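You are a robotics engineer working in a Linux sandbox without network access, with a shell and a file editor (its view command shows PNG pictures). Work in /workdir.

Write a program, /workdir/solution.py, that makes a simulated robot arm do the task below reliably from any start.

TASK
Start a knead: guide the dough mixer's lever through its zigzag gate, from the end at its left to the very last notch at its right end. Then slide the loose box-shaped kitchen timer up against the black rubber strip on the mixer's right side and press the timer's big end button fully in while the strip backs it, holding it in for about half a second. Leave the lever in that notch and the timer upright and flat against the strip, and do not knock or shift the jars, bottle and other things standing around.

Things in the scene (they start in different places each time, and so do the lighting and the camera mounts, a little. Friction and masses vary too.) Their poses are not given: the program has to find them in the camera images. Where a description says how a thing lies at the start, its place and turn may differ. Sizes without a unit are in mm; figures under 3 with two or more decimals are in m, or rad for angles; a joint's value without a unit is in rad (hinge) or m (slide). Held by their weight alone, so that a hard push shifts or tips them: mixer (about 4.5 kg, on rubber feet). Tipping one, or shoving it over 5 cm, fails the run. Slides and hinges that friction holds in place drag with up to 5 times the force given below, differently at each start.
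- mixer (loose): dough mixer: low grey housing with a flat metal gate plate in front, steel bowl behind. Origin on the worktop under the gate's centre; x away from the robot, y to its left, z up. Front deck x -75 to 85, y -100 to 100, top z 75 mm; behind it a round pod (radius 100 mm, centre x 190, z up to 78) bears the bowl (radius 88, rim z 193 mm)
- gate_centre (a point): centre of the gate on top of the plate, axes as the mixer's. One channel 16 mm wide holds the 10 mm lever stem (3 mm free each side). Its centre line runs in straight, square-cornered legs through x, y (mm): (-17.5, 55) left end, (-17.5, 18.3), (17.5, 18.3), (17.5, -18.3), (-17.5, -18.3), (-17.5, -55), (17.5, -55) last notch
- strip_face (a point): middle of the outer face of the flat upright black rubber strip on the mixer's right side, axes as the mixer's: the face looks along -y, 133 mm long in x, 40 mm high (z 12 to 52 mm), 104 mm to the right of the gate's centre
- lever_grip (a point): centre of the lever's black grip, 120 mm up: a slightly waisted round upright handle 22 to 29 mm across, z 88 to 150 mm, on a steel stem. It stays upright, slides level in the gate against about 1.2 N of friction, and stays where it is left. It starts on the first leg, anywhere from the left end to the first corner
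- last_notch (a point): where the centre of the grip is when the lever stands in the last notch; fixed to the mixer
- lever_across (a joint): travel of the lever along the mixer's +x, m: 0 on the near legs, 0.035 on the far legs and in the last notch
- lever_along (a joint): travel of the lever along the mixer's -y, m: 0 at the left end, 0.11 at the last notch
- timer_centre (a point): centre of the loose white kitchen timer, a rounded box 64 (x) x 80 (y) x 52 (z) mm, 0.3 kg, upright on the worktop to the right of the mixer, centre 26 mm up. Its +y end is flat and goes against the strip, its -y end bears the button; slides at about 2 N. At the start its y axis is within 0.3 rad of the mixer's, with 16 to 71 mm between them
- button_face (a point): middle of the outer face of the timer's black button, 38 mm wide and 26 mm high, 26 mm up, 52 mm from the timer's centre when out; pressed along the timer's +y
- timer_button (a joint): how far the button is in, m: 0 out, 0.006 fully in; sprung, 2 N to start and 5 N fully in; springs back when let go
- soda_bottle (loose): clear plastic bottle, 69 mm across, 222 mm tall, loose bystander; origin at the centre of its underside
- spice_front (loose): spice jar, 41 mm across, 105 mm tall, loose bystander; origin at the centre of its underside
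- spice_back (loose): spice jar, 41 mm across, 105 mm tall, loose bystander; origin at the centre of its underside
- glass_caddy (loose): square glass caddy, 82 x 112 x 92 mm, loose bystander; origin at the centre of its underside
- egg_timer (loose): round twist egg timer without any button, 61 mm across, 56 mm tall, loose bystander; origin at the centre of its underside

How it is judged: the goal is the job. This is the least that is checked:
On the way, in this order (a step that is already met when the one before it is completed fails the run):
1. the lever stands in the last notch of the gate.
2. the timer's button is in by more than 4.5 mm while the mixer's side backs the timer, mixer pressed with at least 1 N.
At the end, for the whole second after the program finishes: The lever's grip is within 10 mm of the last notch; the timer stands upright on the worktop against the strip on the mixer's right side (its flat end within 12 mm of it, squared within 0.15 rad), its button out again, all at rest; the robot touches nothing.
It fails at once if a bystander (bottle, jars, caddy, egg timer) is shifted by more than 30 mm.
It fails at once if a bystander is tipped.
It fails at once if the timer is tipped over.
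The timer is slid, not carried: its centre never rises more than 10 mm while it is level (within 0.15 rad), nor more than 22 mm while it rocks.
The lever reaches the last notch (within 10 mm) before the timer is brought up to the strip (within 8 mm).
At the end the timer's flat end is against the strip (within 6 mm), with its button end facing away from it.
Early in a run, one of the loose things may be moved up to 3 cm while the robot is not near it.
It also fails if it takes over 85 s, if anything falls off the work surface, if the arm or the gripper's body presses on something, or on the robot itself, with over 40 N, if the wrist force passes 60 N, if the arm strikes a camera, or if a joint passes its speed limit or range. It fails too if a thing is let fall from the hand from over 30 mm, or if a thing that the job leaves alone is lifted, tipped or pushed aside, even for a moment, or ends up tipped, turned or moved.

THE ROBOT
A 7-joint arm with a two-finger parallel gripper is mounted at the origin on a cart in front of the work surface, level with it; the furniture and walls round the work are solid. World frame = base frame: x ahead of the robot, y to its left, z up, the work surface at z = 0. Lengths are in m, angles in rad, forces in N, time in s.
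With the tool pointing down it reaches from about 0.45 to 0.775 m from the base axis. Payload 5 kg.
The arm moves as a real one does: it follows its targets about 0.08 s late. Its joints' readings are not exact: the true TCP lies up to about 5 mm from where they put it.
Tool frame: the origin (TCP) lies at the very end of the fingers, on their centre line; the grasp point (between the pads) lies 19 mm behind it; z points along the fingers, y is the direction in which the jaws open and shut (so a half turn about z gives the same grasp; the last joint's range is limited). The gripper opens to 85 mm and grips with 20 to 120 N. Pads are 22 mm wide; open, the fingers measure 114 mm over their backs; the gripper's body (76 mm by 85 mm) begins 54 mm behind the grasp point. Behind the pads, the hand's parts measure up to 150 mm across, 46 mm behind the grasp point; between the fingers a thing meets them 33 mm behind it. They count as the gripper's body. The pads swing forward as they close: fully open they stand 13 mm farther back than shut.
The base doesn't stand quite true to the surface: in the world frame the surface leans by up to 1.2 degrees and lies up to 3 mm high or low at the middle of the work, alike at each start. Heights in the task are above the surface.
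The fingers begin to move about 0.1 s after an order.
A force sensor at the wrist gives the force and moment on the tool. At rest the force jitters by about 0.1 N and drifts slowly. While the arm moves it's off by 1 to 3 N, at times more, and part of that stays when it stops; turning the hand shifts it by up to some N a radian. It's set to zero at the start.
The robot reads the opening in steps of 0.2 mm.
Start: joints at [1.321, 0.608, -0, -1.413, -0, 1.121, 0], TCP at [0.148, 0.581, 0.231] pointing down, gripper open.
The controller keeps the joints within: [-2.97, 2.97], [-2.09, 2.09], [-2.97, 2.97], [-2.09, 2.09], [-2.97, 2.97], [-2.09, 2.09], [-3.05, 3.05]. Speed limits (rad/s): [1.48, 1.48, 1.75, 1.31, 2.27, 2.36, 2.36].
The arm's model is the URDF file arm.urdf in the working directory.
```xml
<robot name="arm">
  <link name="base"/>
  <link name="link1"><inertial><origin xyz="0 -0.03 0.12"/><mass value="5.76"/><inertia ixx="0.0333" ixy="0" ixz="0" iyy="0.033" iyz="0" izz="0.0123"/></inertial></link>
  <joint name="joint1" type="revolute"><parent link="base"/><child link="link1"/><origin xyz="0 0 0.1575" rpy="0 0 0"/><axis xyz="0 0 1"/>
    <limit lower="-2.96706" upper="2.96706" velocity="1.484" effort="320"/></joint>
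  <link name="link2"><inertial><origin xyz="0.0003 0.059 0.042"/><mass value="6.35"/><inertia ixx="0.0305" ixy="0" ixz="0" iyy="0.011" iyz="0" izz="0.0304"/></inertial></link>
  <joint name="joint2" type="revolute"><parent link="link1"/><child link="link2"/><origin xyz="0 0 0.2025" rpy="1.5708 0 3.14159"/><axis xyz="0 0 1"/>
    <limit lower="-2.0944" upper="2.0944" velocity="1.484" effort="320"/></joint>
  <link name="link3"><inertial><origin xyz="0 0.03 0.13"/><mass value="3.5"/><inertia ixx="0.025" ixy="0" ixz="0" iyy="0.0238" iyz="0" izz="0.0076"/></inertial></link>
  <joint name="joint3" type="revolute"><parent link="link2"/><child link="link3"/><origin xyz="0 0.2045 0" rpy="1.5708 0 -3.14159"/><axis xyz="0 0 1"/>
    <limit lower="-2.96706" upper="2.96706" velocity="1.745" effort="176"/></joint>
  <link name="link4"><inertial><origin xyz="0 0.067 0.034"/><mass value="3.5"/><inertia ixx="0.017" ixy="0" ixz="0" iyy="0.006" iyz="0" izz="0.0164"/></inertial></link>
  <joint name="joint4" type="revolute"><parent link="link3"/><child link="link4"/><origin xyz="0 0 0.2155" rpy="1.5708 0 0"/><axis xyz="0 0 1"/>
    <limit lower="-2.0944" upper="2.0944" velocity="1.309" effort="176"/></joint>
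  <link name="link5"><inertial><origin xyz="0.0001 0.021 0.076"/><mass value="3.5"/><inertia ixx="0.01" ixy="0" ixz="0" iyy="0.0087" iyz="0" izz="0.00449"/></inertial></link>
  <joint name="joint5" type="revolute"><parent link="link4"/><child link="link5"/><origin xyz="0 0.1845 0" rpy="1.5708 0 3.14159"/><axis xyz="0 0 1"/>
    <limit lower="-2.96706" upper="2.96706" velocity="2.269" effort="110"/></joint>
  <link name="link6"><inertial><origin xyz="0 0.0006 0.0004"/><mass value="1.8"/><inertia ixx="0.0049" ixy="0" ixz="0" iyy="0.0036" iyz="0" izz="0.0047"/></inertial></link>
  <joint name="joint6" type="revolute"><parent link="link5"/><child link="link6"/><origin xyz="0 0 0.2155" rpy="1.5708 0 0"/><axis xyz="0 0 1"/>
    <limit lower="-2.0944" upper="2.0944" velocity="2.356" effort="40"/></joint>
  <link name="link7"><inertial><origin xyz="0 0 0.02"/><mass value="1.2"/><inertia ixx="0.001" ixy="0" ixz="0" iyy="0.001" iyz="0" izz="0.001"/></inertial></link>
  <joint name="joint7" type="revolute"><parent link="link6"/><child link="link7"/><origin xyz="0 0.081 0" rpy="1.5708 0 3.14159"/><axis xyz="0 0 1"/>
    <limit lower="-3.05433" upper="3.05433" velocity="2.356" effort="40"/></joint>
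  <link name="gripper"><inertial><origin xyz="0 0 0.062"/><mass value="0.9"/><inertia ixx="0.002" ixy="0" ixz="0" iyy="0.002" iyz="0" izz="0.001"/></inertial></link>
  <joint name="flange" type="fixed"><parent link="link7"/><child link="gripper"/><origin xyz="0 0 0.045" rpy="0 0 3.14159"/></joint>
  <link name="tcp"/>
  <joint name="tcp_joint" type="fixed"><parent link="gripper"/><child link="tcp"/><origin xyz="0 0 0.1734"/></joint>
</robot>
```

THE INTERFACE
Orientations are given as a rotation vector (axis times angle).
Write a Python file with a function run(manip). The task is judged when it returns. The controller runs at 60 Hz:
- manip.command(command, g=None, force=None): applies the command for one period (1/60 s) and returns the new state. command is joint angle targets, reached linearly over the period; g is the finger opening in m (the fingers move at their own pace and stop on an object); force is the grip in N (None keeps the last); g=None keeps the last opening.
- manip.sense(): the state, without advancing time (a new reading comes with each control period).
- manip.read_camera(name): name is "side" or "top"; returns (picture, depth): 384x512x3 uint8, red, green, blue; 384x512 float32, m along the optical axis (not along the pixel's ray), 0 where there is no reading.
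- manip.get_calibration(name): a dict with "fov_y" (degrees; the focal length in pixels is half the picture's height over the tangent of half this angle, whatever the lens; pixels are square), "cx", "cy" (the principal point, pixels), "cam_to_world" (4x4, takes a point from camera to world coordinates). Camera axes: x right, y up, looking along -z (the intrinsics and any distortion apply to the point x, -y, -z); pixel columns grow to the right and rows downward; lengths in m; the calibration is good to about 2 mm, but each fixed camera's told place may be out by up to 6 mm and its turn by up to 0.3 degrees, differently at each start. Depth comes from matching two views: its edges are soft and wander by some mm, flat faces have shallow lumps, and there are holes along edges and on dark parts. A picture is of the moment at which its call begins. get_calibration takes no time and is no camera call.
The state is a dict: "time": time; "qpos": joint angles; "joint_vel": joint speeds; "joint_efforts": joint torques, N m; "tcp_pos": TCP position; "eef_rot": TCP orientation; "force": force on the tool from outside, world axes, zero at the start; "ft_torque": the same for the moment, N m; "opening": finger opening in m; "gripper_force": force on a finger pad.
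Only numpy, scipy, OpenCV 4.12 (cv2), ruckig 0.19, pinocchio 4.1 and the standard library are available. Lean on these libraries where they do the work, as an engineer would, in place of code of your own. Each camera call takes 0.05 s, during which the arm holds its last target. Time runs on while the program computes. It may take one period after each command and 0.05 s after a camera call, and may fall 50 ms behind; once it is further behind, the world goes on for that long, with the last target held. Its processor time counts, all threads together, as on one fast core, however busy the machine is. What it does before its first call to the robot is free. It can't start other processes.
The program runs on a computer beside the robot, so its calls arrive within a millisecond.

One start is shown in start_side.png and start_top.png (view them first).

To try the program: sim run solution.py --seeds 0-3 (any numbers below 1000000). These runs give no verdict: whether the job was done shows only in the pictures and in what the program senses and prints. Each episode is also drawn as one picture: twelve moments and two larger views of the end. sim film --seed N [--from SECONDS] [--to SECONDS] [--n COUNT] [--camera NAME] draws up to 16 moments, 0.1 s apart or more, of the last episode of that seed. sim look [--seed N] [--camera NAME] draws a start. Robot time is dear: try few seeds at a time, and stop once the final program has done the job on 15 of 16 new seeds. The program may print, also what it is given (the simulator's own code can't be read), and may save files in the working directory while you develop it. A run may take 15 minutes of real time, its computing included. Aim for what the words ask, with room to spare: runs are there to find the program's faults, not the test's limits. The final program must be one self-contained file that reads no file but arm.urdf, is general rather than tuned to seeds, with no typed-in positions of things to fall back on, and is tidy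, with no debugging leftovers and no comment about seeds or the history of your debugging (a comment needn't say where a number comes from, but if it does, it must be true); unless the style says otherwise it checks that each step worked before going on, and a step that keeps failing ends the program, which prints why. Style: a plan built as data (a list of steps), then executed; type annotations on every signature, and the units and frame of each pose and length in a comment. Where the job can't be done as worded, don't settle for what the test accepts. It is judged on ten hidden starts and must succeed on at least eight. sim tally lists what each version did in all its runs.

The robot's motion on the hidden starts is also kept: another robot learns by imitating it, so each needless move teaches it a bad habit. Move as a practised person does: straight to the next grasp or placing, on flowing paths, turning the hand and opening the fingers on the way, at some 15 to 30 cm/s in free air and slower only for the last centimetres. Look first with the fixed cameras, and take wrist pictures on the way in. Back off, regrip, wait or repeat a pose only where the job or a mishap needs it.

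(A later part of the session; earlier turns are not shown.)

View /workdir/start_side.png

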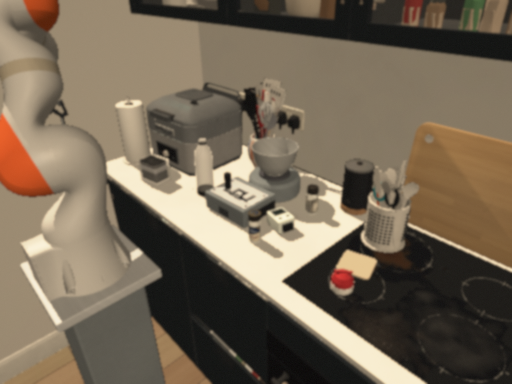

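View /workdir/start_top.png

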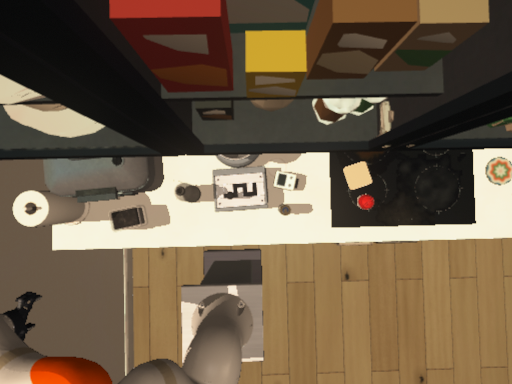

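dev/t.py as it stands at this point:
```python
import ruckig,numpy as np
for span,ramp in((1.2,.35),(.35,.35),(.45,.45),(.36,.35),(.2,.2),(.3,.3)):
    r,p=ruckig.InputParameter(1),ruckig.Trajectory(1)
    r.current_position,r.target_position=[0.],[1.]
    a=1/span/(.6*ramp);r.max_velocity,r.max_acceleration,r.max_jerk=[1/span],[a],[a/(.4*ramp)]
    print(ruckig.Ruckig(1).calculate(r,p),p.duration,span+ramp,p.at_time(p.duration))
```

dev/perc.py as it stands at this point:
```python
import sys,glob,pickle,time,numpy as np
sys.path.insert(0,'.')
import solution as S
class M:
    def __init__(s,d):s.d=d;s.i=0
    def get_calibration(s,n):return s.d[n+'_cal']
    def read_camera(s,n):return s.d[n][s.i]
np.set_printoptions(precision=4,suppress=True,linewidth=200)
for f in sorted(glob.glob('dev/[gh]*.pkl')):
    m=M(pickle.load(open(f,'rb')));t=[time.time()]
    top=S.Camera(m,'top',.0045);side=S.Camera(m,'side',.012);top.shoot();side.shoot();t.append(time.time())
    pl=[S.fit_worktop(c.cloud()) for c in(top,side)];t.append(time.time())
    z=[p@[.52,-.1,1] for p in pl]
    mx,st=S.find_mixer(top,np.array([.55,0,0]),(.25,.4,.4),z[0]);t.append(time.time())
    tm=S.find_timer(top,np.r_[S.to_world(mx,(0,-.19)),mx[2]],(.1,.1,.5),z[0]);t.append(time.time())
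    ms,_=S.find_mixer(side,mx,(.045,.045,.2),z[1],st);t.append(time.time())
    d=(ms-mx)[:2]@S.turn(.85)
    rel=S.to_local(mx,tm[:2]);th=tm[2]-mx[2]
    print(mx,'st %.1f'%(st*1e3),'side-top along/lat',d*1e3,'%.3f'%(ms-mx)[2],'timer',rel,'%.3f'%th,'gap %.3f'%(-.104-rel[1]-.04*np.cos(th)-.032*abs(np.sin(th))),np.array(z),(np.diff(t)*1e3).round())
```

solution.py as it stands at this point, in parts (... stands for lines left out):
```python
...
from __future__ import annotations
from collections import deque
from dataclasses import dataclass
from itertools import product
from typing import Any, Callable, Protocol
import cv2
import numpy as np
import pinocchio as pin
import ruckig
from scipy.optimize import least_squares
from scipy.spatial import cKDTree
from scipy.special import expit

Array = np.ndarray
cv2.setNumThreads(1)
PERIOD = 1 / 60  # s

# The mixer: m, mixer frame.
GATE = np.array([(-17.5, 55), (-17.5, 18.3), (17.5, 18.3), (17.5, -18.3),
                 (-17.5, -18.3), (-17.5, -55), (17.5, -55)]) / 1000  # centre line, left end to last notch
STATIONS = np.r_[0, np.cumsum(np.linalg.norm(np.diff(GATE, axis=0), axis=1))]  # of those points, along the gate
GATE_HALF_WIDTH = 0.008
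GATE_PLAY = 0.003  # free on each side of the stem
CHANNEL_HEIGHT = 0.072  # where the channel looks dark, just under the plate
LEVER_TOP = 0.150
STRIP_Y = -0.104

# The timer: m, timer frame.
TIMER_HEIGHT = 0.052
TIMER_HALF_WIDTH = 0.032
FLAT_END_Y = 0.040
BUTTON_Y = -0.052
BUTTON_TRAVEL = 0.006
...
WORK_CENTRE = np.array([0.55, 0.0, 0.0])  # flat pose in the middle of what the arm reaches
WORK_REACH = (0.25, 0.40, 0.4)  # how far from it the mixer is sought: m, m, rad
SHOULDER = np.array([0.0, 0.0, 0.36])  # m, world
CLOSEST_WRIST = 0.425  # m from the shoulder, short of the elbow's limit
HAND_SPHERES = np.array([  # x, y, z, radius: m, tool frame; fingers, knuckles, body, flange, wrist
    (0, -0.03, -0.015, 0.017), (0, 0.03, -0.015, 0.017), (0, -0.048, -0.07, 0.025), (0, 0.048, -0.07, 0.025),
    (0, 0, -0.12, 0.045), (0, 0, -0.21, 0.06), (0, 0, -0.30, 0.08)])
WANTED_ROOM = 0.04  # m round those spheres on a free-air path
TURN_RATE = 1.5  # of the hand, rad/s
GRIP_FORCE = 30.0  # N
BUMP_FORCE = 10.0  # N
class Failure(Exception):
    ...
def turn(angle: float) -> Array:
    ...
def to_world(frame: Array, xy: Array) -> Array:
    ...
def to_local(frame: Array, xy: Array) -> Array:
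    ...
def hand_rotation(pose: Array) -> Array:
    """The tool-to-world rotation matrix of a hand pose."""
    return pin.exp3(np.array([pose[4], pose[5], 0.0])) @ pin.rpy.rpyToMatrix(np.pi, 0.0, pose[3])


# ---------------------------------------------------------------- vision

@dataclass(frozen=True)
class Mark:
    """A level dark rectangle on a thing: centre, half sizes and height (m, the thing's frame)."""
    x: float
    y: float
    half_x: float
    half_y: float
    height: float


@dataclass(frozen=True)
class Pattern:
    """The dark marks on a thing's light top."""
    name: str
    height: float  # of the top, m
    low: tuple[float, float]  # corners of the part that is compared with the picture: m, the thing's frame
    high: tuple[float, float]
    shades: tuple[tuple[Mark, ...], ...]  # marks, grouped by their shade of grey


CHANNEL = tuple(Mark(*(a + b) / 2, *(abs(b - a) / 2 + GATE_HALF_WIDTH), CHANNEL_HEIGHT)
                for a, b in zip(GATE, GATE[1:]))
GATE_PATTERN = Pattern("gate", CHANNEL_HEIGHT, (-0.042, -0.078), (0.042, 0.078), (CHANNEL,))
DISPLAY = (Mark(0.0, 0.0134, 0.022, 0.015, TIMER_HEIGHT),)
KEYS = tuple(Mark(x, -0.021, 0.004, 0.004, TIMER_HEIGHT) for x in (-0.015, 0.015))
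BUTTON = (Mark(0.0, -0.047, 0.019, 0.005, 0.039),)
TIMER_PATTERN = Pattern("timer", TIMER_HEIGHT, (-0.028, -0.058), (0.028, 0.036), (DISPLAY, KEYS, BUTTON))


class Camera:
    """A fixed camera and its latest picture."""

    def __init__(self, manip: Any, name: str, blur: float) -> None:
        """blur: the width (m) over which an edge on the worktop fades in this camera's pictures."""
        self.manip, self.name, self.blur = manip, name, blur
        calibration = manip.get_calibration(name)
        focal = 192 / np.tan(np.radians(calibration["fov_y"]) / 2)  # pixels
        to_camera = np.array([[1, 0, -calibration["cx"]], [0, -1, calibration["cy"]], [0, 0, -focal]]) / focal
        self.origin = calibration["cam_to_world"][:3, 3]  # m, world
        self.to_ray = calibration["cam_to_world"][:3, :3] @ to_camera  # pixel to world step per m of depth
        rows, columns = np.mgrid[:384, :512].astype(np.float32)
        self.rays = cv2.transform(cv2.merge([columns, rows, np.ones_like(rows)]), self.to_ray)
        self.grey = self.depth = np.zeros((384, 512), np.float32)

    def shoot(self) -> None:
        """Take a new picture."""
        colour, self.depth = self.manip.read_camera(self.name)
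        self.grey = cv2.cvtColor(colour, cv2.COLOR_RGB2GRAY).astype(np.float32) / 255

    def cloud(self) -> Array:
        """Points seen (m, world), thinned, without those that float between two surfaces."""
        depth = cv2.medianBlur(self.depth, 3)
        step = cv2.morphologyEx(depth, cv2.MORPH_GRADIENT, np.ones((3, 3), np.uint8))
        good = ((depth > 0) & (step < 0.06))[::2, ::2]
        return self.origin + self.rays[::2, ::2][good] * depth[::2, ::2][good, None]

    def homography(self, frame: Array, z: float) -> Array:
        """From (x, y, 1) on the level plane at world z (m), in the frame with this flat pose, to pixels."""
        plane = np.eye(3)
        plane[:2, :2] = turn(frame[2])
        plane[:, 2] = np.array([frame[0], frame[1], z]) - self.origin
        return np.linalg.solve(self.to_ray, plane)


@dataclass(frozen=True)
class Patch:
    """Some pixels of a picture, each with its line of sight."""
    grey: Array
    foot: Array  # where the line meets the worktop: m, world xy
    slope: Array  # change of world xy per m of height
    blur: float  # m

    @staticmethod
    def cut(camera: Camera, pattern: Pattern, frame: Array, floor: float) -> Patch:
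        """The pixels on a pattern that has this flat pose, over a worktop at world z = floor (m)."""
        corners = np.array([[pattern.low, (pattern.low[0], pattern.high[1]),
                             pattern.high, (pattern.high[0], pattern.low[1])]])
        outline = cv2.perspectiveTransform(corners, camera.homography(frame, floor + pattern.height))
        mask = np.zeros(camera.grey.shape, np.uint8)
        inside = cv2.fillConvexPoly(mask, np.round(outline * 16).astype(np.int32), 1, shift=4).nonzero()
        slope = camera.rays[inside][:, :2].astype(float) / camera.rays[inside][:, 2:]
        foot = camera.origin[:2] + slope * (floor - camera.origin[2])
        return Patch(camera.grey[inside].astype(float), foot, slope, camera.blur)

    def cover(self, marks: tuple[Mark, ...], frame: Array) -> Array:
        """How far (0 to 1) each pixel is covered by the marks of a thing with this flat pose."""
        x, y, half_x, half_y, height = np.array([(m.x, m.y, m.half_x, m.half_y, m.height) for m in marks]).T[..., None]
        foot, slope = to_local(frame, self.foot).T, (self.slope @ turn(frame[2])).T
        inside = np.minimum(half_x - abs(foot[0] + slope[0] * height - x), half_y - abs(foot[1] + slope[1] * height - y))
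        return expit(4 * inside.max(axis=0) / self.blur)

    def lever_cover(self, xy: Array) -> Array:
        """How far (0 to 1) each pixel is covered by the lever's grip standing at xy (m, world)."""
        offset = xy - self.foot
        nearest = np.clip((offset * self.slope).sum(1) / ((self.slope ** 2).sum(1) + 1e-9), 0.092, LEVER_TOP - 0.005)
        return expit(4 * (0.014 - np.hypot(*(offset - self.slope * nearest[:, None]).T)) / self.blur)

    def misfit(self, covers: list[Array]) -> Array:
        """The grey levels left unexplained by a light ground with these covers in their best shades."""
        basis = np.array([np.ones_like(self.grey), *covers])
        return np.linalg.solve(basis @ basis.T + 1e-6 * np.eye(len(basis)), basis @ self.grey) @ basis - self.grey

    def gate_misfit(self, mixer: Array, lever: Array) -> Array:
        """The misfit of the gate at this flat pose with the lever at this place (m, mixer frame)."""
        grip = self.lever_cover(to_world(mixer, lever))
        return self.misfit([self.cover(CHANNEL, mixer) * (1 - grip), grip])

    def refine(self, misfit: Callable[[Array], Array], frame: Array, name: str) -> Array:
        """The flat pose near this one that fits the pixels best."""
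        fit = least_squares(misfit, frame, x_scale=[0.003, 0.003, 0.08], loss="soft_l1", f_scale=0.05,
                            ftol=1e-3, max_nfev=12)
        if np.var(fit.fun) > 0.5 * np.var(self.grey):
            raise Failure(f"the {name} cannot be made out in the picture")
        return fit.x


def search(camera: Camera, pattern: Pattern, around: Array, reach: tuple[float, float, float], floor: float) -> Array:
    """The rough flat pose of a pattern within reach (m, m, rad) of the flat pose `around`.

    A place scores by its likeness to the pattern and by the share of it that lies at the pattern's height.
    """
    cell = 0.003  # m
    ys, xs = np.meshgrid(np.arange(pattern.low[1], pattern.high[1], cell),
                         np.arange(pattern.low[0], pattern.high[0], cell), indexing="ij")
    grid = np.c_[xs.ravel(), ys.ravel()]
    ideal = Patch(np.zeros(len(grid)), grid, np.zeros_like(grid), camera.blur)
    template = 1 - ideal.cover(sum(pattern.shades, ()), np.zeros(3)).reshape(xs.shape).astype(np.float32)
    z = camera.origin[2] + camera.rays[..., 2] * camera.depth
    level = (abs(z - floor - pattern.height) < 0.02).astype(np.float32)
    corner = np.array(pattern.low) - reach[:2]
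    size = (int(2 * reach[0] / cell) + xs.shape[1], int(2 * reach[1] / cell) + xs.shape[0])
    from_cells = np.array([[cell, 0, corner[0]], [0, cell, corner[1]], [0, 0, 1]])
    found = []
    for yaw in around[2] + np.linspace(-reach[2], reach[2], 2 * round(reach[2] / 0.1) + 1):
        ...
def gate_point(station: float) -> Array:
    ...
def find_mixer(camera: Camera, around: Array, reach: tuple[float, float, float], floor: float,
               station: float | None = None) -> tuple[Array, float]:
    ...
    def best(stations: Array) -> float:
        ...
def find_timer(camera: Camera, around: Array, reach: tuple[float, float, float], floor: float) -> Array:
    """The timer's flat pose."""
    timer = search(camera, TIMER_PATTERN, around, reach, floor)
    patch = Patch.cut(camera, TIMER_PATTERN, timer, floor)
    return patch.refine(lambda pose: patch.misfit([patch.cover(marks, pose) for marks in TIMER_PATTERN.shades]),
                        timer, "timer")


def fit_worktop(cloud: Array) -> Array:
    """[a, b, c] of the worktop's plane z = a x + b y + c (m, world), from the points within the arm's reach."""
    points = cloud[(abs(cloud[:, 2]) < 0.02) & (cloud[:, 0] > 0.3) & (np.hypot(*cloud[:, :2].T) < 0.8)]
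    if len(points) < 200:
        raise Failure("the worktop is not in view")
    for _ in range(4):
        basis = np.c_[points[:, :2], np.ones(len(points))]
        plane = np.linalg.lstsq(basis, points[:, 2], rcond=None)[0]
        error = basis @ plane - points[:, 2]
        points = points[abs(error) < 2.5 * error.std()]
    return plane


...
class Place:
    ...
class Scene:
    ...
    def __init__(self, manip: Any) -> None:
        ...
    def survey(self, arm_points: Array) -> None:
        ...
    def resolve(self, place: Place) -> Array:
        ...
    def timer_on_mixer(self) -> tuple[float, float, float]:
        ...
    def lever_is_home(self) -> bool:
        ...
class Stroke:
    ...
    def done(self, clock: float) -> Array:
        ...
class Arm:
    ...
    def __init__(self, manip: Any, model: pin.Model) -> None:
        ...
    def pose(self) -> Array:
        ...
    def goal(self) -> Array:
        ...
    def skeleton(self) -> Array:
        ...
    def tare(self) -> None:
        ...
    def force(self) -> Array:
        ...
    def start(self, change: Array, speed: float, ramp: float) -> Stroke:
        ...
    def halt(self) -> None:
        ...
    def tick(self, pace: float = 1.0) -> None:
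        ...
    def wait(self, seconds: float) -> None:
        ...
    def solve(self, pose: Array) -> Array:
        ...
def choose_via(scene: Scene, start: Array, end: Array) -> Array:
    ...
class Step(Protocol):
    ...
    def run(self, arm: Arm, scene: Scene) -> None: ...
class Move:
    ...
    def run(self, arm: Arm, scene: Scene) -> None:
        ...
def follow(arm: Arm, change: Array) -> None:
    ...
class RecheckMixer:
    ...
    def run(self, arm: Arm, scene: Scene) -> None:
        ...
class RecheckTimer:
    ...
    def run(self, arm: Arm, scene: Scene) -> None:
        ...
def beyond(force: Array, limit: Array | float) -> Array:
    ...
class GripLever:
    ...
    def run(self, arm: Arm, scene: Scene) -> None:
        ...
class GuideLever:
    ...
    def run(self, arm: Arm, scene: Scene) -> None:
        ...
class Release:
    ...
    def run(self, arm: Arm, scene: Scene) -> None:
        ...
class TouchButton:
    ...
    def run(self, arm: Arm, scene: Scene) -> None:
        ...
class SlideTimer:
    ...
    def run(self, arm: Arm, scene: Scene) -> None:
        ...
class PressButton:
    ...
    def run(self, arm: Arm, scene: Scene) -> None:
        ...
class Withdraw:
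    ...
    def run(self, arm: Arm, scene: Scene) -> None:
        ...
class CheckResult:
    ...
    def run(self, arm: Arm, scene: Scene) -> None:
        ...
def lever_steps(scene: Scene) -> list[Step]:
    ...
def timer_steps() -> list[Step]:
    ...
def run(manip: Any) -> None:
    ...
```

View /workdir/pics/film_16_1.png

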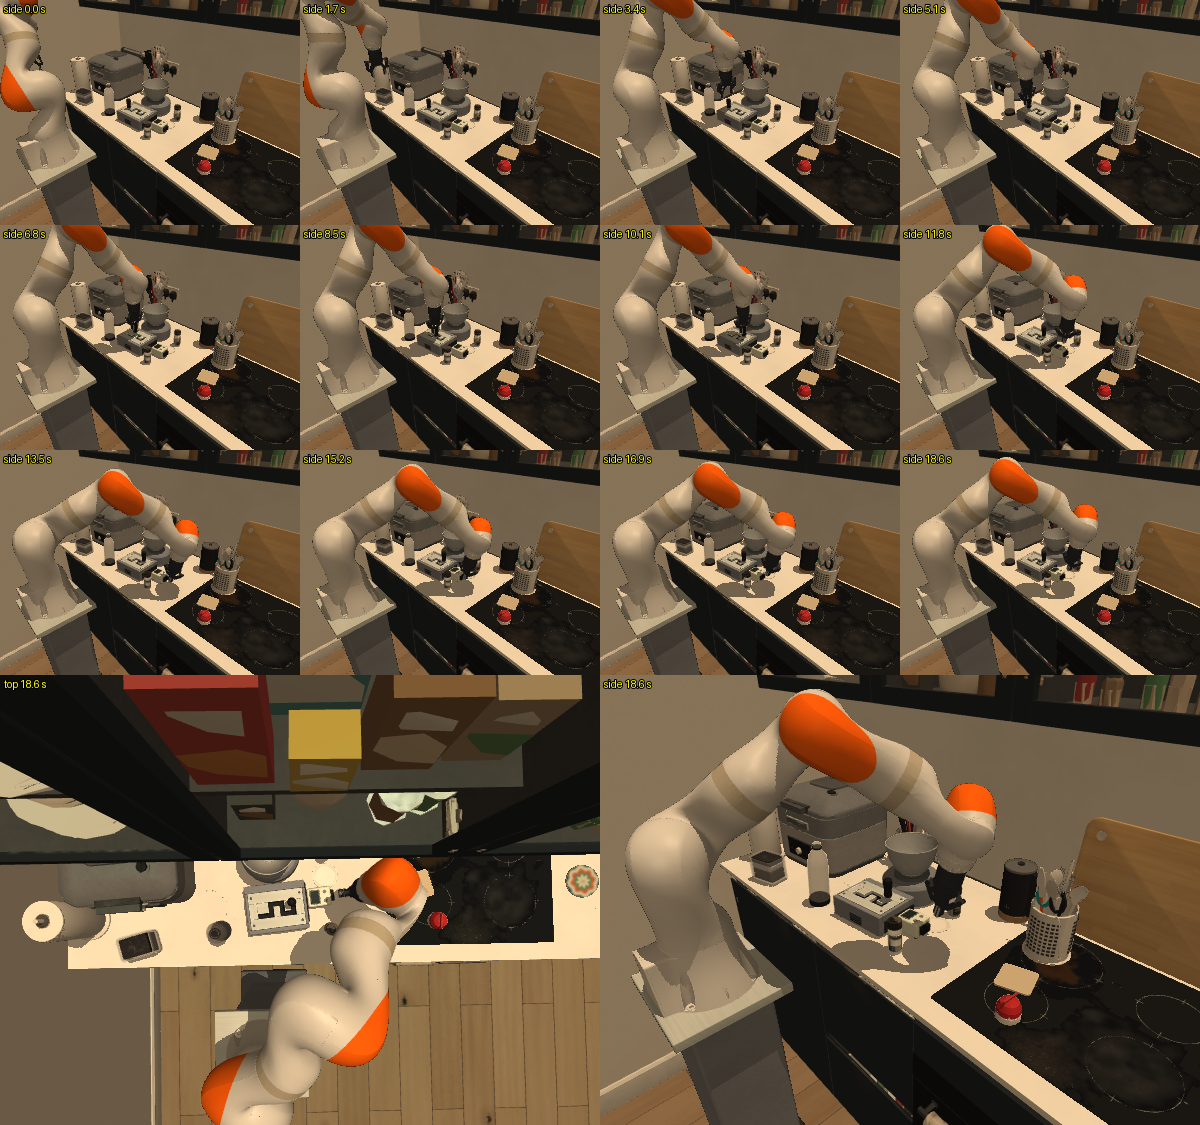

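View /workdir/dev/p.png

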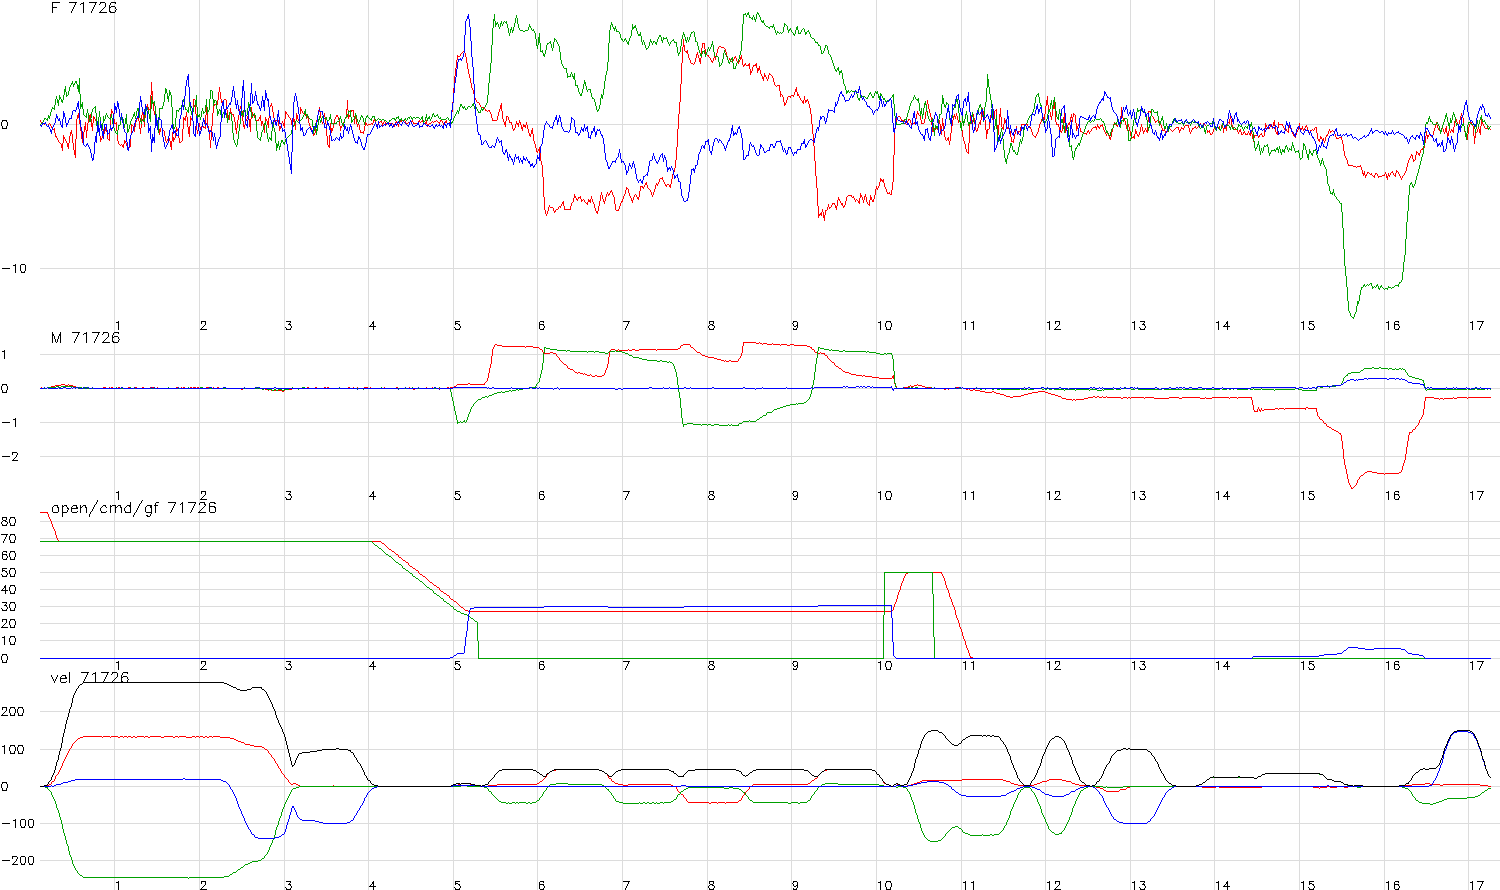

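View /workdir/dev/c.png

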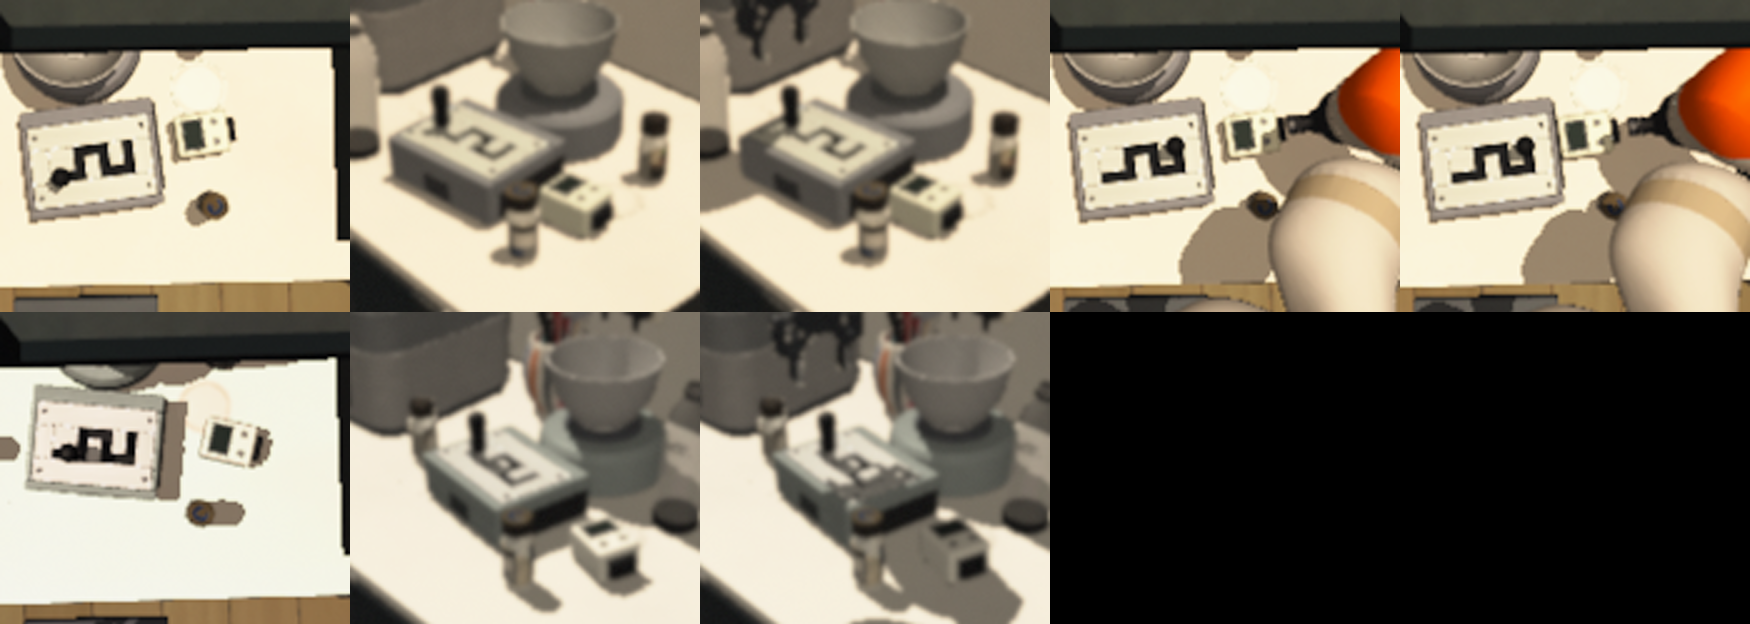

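```bash
cd /workdir; cat > dev/t.py <<'E'
import pickle,numpy as np,cv2,sys
sys.path.insert(0,'.');import solution as S
log,pics,cal=pickle.load(open('dev/log_71726.pk','rb'))
t=np.array([l[2]['time'] for l in log]);F=np.array([l[2]['force'] for l in log]);M=np.array([l[2]['ft_torque'] for l in log])
for a,b in((5.3,10),(13.6,17)):
    m=(t>a)&(t<b);print(np.polyfit(F[m,1],M[m,0],1),np.polyfit(F[m,0],M[m,1],1))
m=(t>5.3)&(t<10);print('mz',np.linalg.lstsq(np.c_[F[m,:2],np.ones(m.sum())],M[m,2],rcond=None)[0])
class Mm:
    def get_calibration(s,n):return cal[n]
for nm,mx in(('71726',[0.4946,-0.0562,0.1127]),('36594',[0.5553,-0.0543,-0.1173])):
    log,pics,cal=pickle.load(open('dev/log_%s.pk'%nm,'rb'))
    c=S.Camera(Mm(),'side',.01);d1,d2=pics[1][2][1],pics[2][2][1]
    P=c.origin+c.rays*d1[...,None];L=S.to_local(np.array(mx),P[...,:2]);z=P[...,2]
    ok=(d1>0)&(d2>0)&(z>.02)&(z<.06)
    for f in(ok&(abs(L[...,0]+.075)<.02)&(abs(L[...,1])<.08),ok&(abs(L[...,1]+.1)<.02)&(abs(L[...,0])<.06)):print(f.sum(),np.median((d2-d1)[f]),np.median(abs(d2-d1)[f]))
import glob
class Mm:
    def get_calibration(s,n):return d[n+'_cal']
    def read_camera(s,n):return d[n][0]
for fn in glob.glob('dev/h*.pkl'):
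    d=pickle.load(open(fn,'rb'));sc=S.Scene(Mm());sc.survey(np.zeros((1,3)));c=sc.side;d1=c.depth;d2=d['late']['side'][1]
    P=c.origin+c.rays*d1[...,None];L=S.to_local(sc.mixer_from_side,P[...,:2]);z=P[...,2]-sc.side_floor
    ok=(d1>0)&(d2>0)&(z>.015)&(z<.06)
    print([(f.sum(),round(float(np.median((d2-d1)[f]))*1e3,1),(np.median(L[f],0)[k]*1e3).round(1)) for k,f in enumerate((ok&(abs(L[...,0]+.075)<.015)&(abs(L[...,1])<.08),ok&(abs(L[...,1]+.1)<.015)&(abs(L[...,0])<.06)))])
E
python dev/t.py
```

```text
[0.18598355 0.00280222] [-0.20896283 -0.06608976]
[ 0.19670671 -0.28178973] [-0.18200064 -0.08876535]
mz [-0.00026016 -0.00326143  0.01985827]
277 0.004444599 0.004589677
44 -0.0027668476 0.0037649274
215 0.0020729303 0.0043902397
159 0.0002541542 0.0030531883
[(np.int64(261), 0.1, np.float64(-72.9)), (np.int64(150), 2.2, np.float64(-107.7))]
[(np.int64(249), -1.8, np.float64(-74.9)), (np.int64(191), -0.4, np.float64(-103.3))]
[(np.int64(273), 0.9, np.float64(-74.2)), (np.int64(191), 1.8, np.float64(-106.1))]
[(np.int64(243), -6.8, np.float64(-72.0)), (np.int64(199), -0.8, np.float64(-102.6))]
[(np.int64(304), -0.6, np.float64(-72.0)), (np.int64(119), 1.3, np.float64(-107.1))]
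[(np.int64(266), 0.8, np.float64(-75.1)), (np.int64(188), -1.0, np.float64(-108.5))]
[(np.int64(245), 3.1, np.float64(-74.9)), (np.int64(187), 0.0, np.float64(-106.0))]
[(np.int64(240), 2.5, np.float64(-76.3)), (np.int64(152), -0.1, np.float64(-105.2))]
[(np.int64(256), -2.2, np.float64(-73.5)), (np.int64(242), 0.1, np.float64(-103.4))]
[(np.int64(311), -2.3, np.float64(-72.0)), (np.int64(200), 0.8, np.float64(-102.0))]
```

```bash
cd /workdir; cp solution.py dev/v1.py; python - <<'E'
s=open('solution.py').read()
a=s.index("@dataclass(frozen=True)\nclass Patch:");b=s.index("def fit_worktop")
new='''@dataclass(frozen=True)
class Patch:
    """Some pixels of a picture, each with its line of sight.

    Only the steps in tone between neighbours are compared with a pattern, so a shadow spoils just its own rim.
    """
    foot: Array  # where each line meets the worktop: m, world xy
    slope: Array  # change of world xy per m of height
    blur: float  # m
    pairs: Array  # indices of neighbouring pixels, 2 x n
    steps: Array  # in tone, across those pairs

    @staticmethod
    def cut(camera: Camera, pattern: Pattern, frame: Array, floor: float) -> Patch:
        """The pixels on a pattern that has this flat pose, over a worktop at world z = floor (m)."""
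        corners = np.array([[pattern.low, (pattern.low[0], pattern.high[1]),
                             pattern.high, (pattern.high[0], pattern.low[1])]])
        outline = cv2.perspectiveTransform(corners, camera.homography(frame, floor + pattern.height))
        mask = np.zeros(camera.tone.shape, np.uint8)
        inside = cv2.fillConvexPoly(mask, np.round(outline * 16).astype(np.int32), 1, shift=4).nonzero()
        slope = camera.rays[inside][:, :2].astype(float) / camera.rays[inside][:, 2:]
        foot = camera.origin[:2] + slope * (floor - camera.origin[2])
        pairs = cKDTree(np.transpose(inside)).query_pairs(1.5, output_type="ndarray").T
        return Patch(foot, slope, camera.blur, pairs, np.subtract(*camera.tone[inside][pairs]))

    def cover(self, marks: tuple[Mark, ...], frame: Array) -> Array:
        """How far (0 to 1) each pixel is covered by the marks of a thing with this flat pose."""
        foot, slope = to_local(frame, self.foot), self.slope @ turn(frame[2])
        return expit(4 / self.blur * np.max([mark.inset(foot + slope * mark.height) for mark in marks], axis=0))

    def lever_cover(self, xy: Array) -> Array:
        """How far (0 to 1) each pixel is covered by the lever's grip standing at xy (m, world)."""
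        offset = xy - self.foot
        nearest = np.clip((offset * self.slope).sum(1) / ((self.slope ** 2).sum(1) + 1e-9), *GRIP_HEIGHTS)
        return expit(4 / self.blur * (GRIP_RADIUS - np.hypot(*(offset - self.slope * nearest[:, None]).T)))

    def misfit(self, covers: list[Array]) -> Array:
        """The steps in tone left unexplained by these covers, each in the dark shade that suits it best."""
        basis = np.array([np.subtract(*cover[self.pairs]) for cover in covers])
        shades = np.linalg.solve(basis @ basis.T + 1e-6 * np.eye(len(basis)), basis @ self.steps)
        return np.minimum(shades, 0) @ basis - self.steps

    def gate_misfit(self, mixer: Array, lever: Array) -> Array:
        """The misfit of the gate at this flat pose with the lever at this place (m, mixer frame)."""
        grip = self.lever_cover(to_world(mixer, lever))
        return self.misfit([self.cover(CHANNEL, mixer) * (1 - grip), grip])


def refine(misfit: Callable[[Array], Array], frame: Array) -> Array:
    """The flat pose near this one that has the least misfit."""
    return least_squares(misfit, frame, x_scale=[0.003, 0.003, 0.08], loss="soft_l1", f_scale=0.1,
                         ftol=1e-4, max_nfev=15).x


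def gradients(image: Array) -> Array:
    """An image's two slopes, as two channels."""
    smooth = cv2.GaussianBlur(image.astype(np.float32), (3, 3), 0)
    return cv2.merge([cv2.Sobel(smooth, -1, 1, 0), cv2.Sobel(smooth, -1, 0, 1)])


def search(camera: Camera, pattern: Pattern, around: Array, reach: tuple[float, float, float], floor: float) -> Array:
    """The rough flat pose of a pattern within reach (m, m, rad) of the flat pose `around`.

    A place scores by its likeness to the pattern and by the share of it that lies at the pattern's height.
    """
    cell = 0.003  # m
    grid = np.dstack(np.meshgrid(*(np.arange(low, high, cell) for low, high in zip(pattern.low, pattern.high))))
    template = gradients(expit(-4 / camera.blur * np.max([mark.inset(grid) for mark in sum(pattern.shades, ())], axis=0)))
    z = camera.origin[2] + camera.rays[..., 2] * camera.depth
    level = (abs(z - floor - pattern.height) < 0.02).astype(np.float32)
    corner = np.array(pattern.low) - reach[:2]
    size = (int(2 * reach[0] / cell) + grid.shape[1], int(2 * reach[1] / cell) + grid.shape[0])
    from_cells = np.array([[cell, 0, corner[0]], [0, cell, corner[1]], [0, 0, 1]])
    found = []
    for yaw in around[2] + np.linspace(-reach[2], reach[2], 2 * round(reach[2] / 0.1) + 1):
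        frame = np.array([*around[:2], yaw])
        warp = camera.homography(frame, floor + pattern.height) @ from_cells
        tone, flat = (cv2.warpPerspective(image, warp, size, flags=cv2.INTER_LINEAR | cv2.WARP_INVERSE_MAP)
                      for image in (camera.tone, level))
        likeness = cv2.matchTemplate(gradients(tone), template, cv2.TM_CCORR_NORMED)
        share = cv2.blur(flat, grid.shape[1::-1], anchor=(0, 0))[:likeness.shape[0], :likeness.shape[1]]
        _, score, _, place = cv2.minMaxLoc(likeness * share)
        found.append((score, *to_world(frame, np.array(place) * cell - reach[:2]), yaw))
    score, *pose = max(found)
    SC.append(score)  # DEV
    if score < 0.25:
        raise Failure(f"the {camera.name} camera does not see the {pattern.name}")
    return np.array(pose)
SC = []  # DEV


def gate_point(station: float) -> Array:
    """The point (m, mixer frame) this far (m) along the gate's centre line."""
    return np.array([np.interp(station, STATIONS, axis) for axis in GATE.T])


def find_mixer(camera: Camera, around: Array, reach: tuple[float, float, float], floor: float,
               station: float | None = None) -> tuple[Array, float]:
    """The mixer's flat pose, and how far (m) the lever is along the gate unless that is given."""
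    mixer = search(camera, GATE_PATTERN, around, reach, floor)
    patch = Patch.cut(camera, GATE_PATTERN, mixer, floor)

    def likeliest(stations: Array) -> float:
        return min(np.clip(stations, 0, STATIONS[-1]),
                   key=lambda along: np.linalg.norm(patch.gate_misfit(mixer, gate_point(along))))

    rough = likeliest(np.arange(0, STATIONS[-1] + 0.005, 0.005)) if station is None else station
    mixer = refine(lambda pose: patch.gate_misfit(pose, gate_point(rough)), mixer)
    return mixer, likeliest(rough + np.linspace(-0.006, 0.006, 17)) if station is None else station


def find_timer(camera: Camera, around: Array, reach: tuple[float, float, float], floor: float) -> Array:
    """The timer's flat pose."""
    timer = search(camera, TIMER_PATTERN, around, reach, floor)
    patch = Patch.cut(camera, TIMER_PATTERN, timer, floor)
    return refine(lambda pose: patch.misfit([patch.cover(marks, pose) for marks in TIMER_PATTERN.shades]), timer)


'''
s=s[:a]+new+s[b:]
s=s.replace('''    half_y: float
    height: float
''','''    half_y: float
    height: float

    def inset(self, xy: Array) -> Array:
        """How far (m) points lie inside the mark; negative outside."""
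        return np.minimum(self.half_x - abs(xy[..., 0] - self.x), self.half_y - abs(xy[..., 1] - self.y))
''')
s=s.replace("LEVER_TOP = 0.150\n","GRIP_HEIGHTS = (0.092, 0.145)  # of the lever's grip, less its rounded ends\nGRIP_RADIUS = 0.014\n")
s=s.replace("self.grey = self.depth = np.zeros((384, 512), np.float32)","self.tone = self.depth = np.zeros((384, 512), np.float32)  # logarithm of the grey level; m")
s=s.replace("self.grey = cv2.cvtColor(colour, cv2.COLOR_RGB2GRAY).astype(np.float32) / 255","self.tone = np.log(cv2.cvtColor(colour, cv2.COLOR_RGB2GRAY).astype(np.float32) + TO)")
s=s.replace("PERIOD = 1 / 60","TO=30\nPERIOD = 1 / 60")
open('solution.py','w').write(s)
E
cat > dev/shadow.py <<'E'
import sys,glob,pickle,time,numpy as np,cv2
sys.path[:0]=['.','dev']
import solution as S2, v1 as S1
np.set_printoptions(precision=1,suppress=True,linewidth=200)
class M:
    def __init__(s,d):s.d=d;s.sh=None
    def get_calibration(s,n):return s.d[n+'_cal']
    def read_camera(s,n):
        c,d=s.d[n][0]
        if s.sh is not None: c=(c*(1-.5*s.sh[...,None])).astype('u1')
        return c,d
def shadow(cam,fr,z,rng,bl):
    m=np.zeros((384,512),'f4');H=cam.homography(fr,z)
    for k in range(3):
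        c=rng.uniform(-.07,.07,2);a=rng.uniform(0,3.14);hw=rng.choice([.007,.015,.04]);r=np.array([[-.06,-hw],[.06,-hw],[.06,hw],[-.06,hw]])@S2.turn(a).T+c
        cv2.fillConvexPoly(m,np.round(cv2.perspectiveTransform(r[None],H)).astype('i4'),1)
    return cv2.GaussianBlur(m,(0,0),bl)
D=[pickle.load(open(f,'rb')) for f in sorted(glob.glob('dev/[gh]*.pkl'))]
base={}
for nm,S in(('v1',S1),('v2',S2)):
    rng=np.random.default_rng(0);E={'gate':[],'timer':[],'side':[]};B=[];sc_={k:[] for k in E};T=[]
    for d in D:
        m=M(d);sc=S.Scene(m);t=time.time();sc.survey(np.zeros((1,3)));T.append(time.time()-t);B.append(np.r_[sc.mixer,sc.station,sc.timer,sc.mixer_from_side-sc.mixer]*1e3)
        for k in range(6):
            for key,cam,fr,bl in(('gate',sc.top,sc.mixer,.4),('timer',sc.top,sc.timer,.4),('side',sc.side,sc.mixer_from_side,1.)):
                m.sh=shadow(cam,fr,.07,rng,bl);cam.shoot()
                try:
                    if key=='gate': p,st=S.find_mixer(cam,fr,(.015,.015,0),sc.top_floor);e=np.r_[p-fr,st-sc.station]
                    if key=='timer': e=S.find_timer(cam,fr,(.04,.04,.2),sc.top_floor)-fr
                    if key=='side': e=S.find_mixer(cam,fr,(.04,.04,.2),sc.side_floor,sc.station)[0]-fr
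                    E[key].append(abs(e)*1e3);sc_[key].append(S2.SC[-1] if S2.SC else 0)
                except S.Failure: pass
    base[nm]=np.array(B);print(nm,np.median(T))
    for k,e in E.items(): print(nm,k,len(e),'of',6*len(D),'med',np.median(e,0),'p90',np.percentile(e,90,axis=0),'max',np.max(e,0),'%.2f'%min(sc_[k]))
print(base['v2']-base['v1']);print(base['v2'][:,-3:].mean(0),base['v2'][:,-3:].std(0),base['v1'][:,-3:].mean(0),base['v1'][:,-3:].std(0))
E
OMP_NUM_THREADS=1 python dev/shadow.py
```

```text
v1 0.26832830905914307
v1 gate 74 of 84 med [0.4 0.3 9.3 0.8] p90 [ 1.2  0.9 19.9  3.8] max [  2.3   1.3  52.2 202.2] 0.00
v1 timer 52 of 84 med [ 0.4  0.2 14.4] p90 [ 1.9  1.1 61.9] max [  4.6   2.  179.9] 0.00
v1 side 22 of 84 med [ 2.   1.6 34.3] p90 [  4.    3.5 117.5] max [  5.5   4.9 180.8] 0.00
v2 0.8993254899978638
v2 gate 84 of 84 med [0.1 0.1 1.7 0. ] p90 [0.3 0.3 6.6 1.3] max [ 0.6  0.4 16.8 10.8] 0.56
v2 timer 84 of 84 med [0.1 0.1 2.8] p90 [0.3 0.2 8.3] max [ 0.8  0.5 18. ] 0.50
v2 side 84 of 84 med [ 0.3  0.3 11.2] p90 [ 1.2  1.1 31.1] max [ 3.   2.  46.9] 0.38
[[ -0.   -0.1   2.8   0.2   0.   -0.3   5.9   1.   -0.8 -14.7]
 [ -0.2  -0.2   4.8  -0.5  -0.   -0.1   3.2   0.8   0.4  -6.8]
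 [  0.2  -0.3  -1.5   0.5   0.1  -0.    4.7   0.4   0.3  -9. ]
 [  0.1  -0.2  -3.4   0.5  -0.2   0.4 -13.5   0.4   0.4 -14.6]
 [  0.5   0.4  -8.6   2.   -0.1  -0.   -5.3  -0.4  -0.3   1.2]
 [ -0.2   0.   -5.3  -0.7  -0.3  -0.3   3.    0.7   0.5 -21.7]
 [ -0.4  -0.2  12.1  -1.    0.   -0.1   2.6   1.    0.2 -25.5]
 [  0.1  -0.3  -1.1   0.3  -0.1   0.3  -7.7   0.3   0.4 -19.6]
 [ -0.   -0.    6.8   1.5  -0.    0.1  -4.1   0.    0.4   1.4]
 [  0.    0.1  -0.8   0.8  -0.3  -0.    2.6   0.6   0.2 -36.3]
 [  0.3  -0.    2.2   0.5   0.3   0.2   3.2   0.2   0.5 -29.1]
 [  0.2  -0.1  -2.6   1.8  -0.3  -0.   -1.6   1.2   0.9 -49.6]
 [  0.   -0.2   3.5   1.5   0.1  -0.1  -1.7   0.2   0.5 -17.3]
 [  0.1  -0.    0.5   0.5   0.    0.1   6.    0.1   0.2  -4.3]]
[-1.1  1.6  6.5] [5.3 6.7 9.9] [-1.6  1.3 24.1] [ 5.3  6.7 11. ]
```

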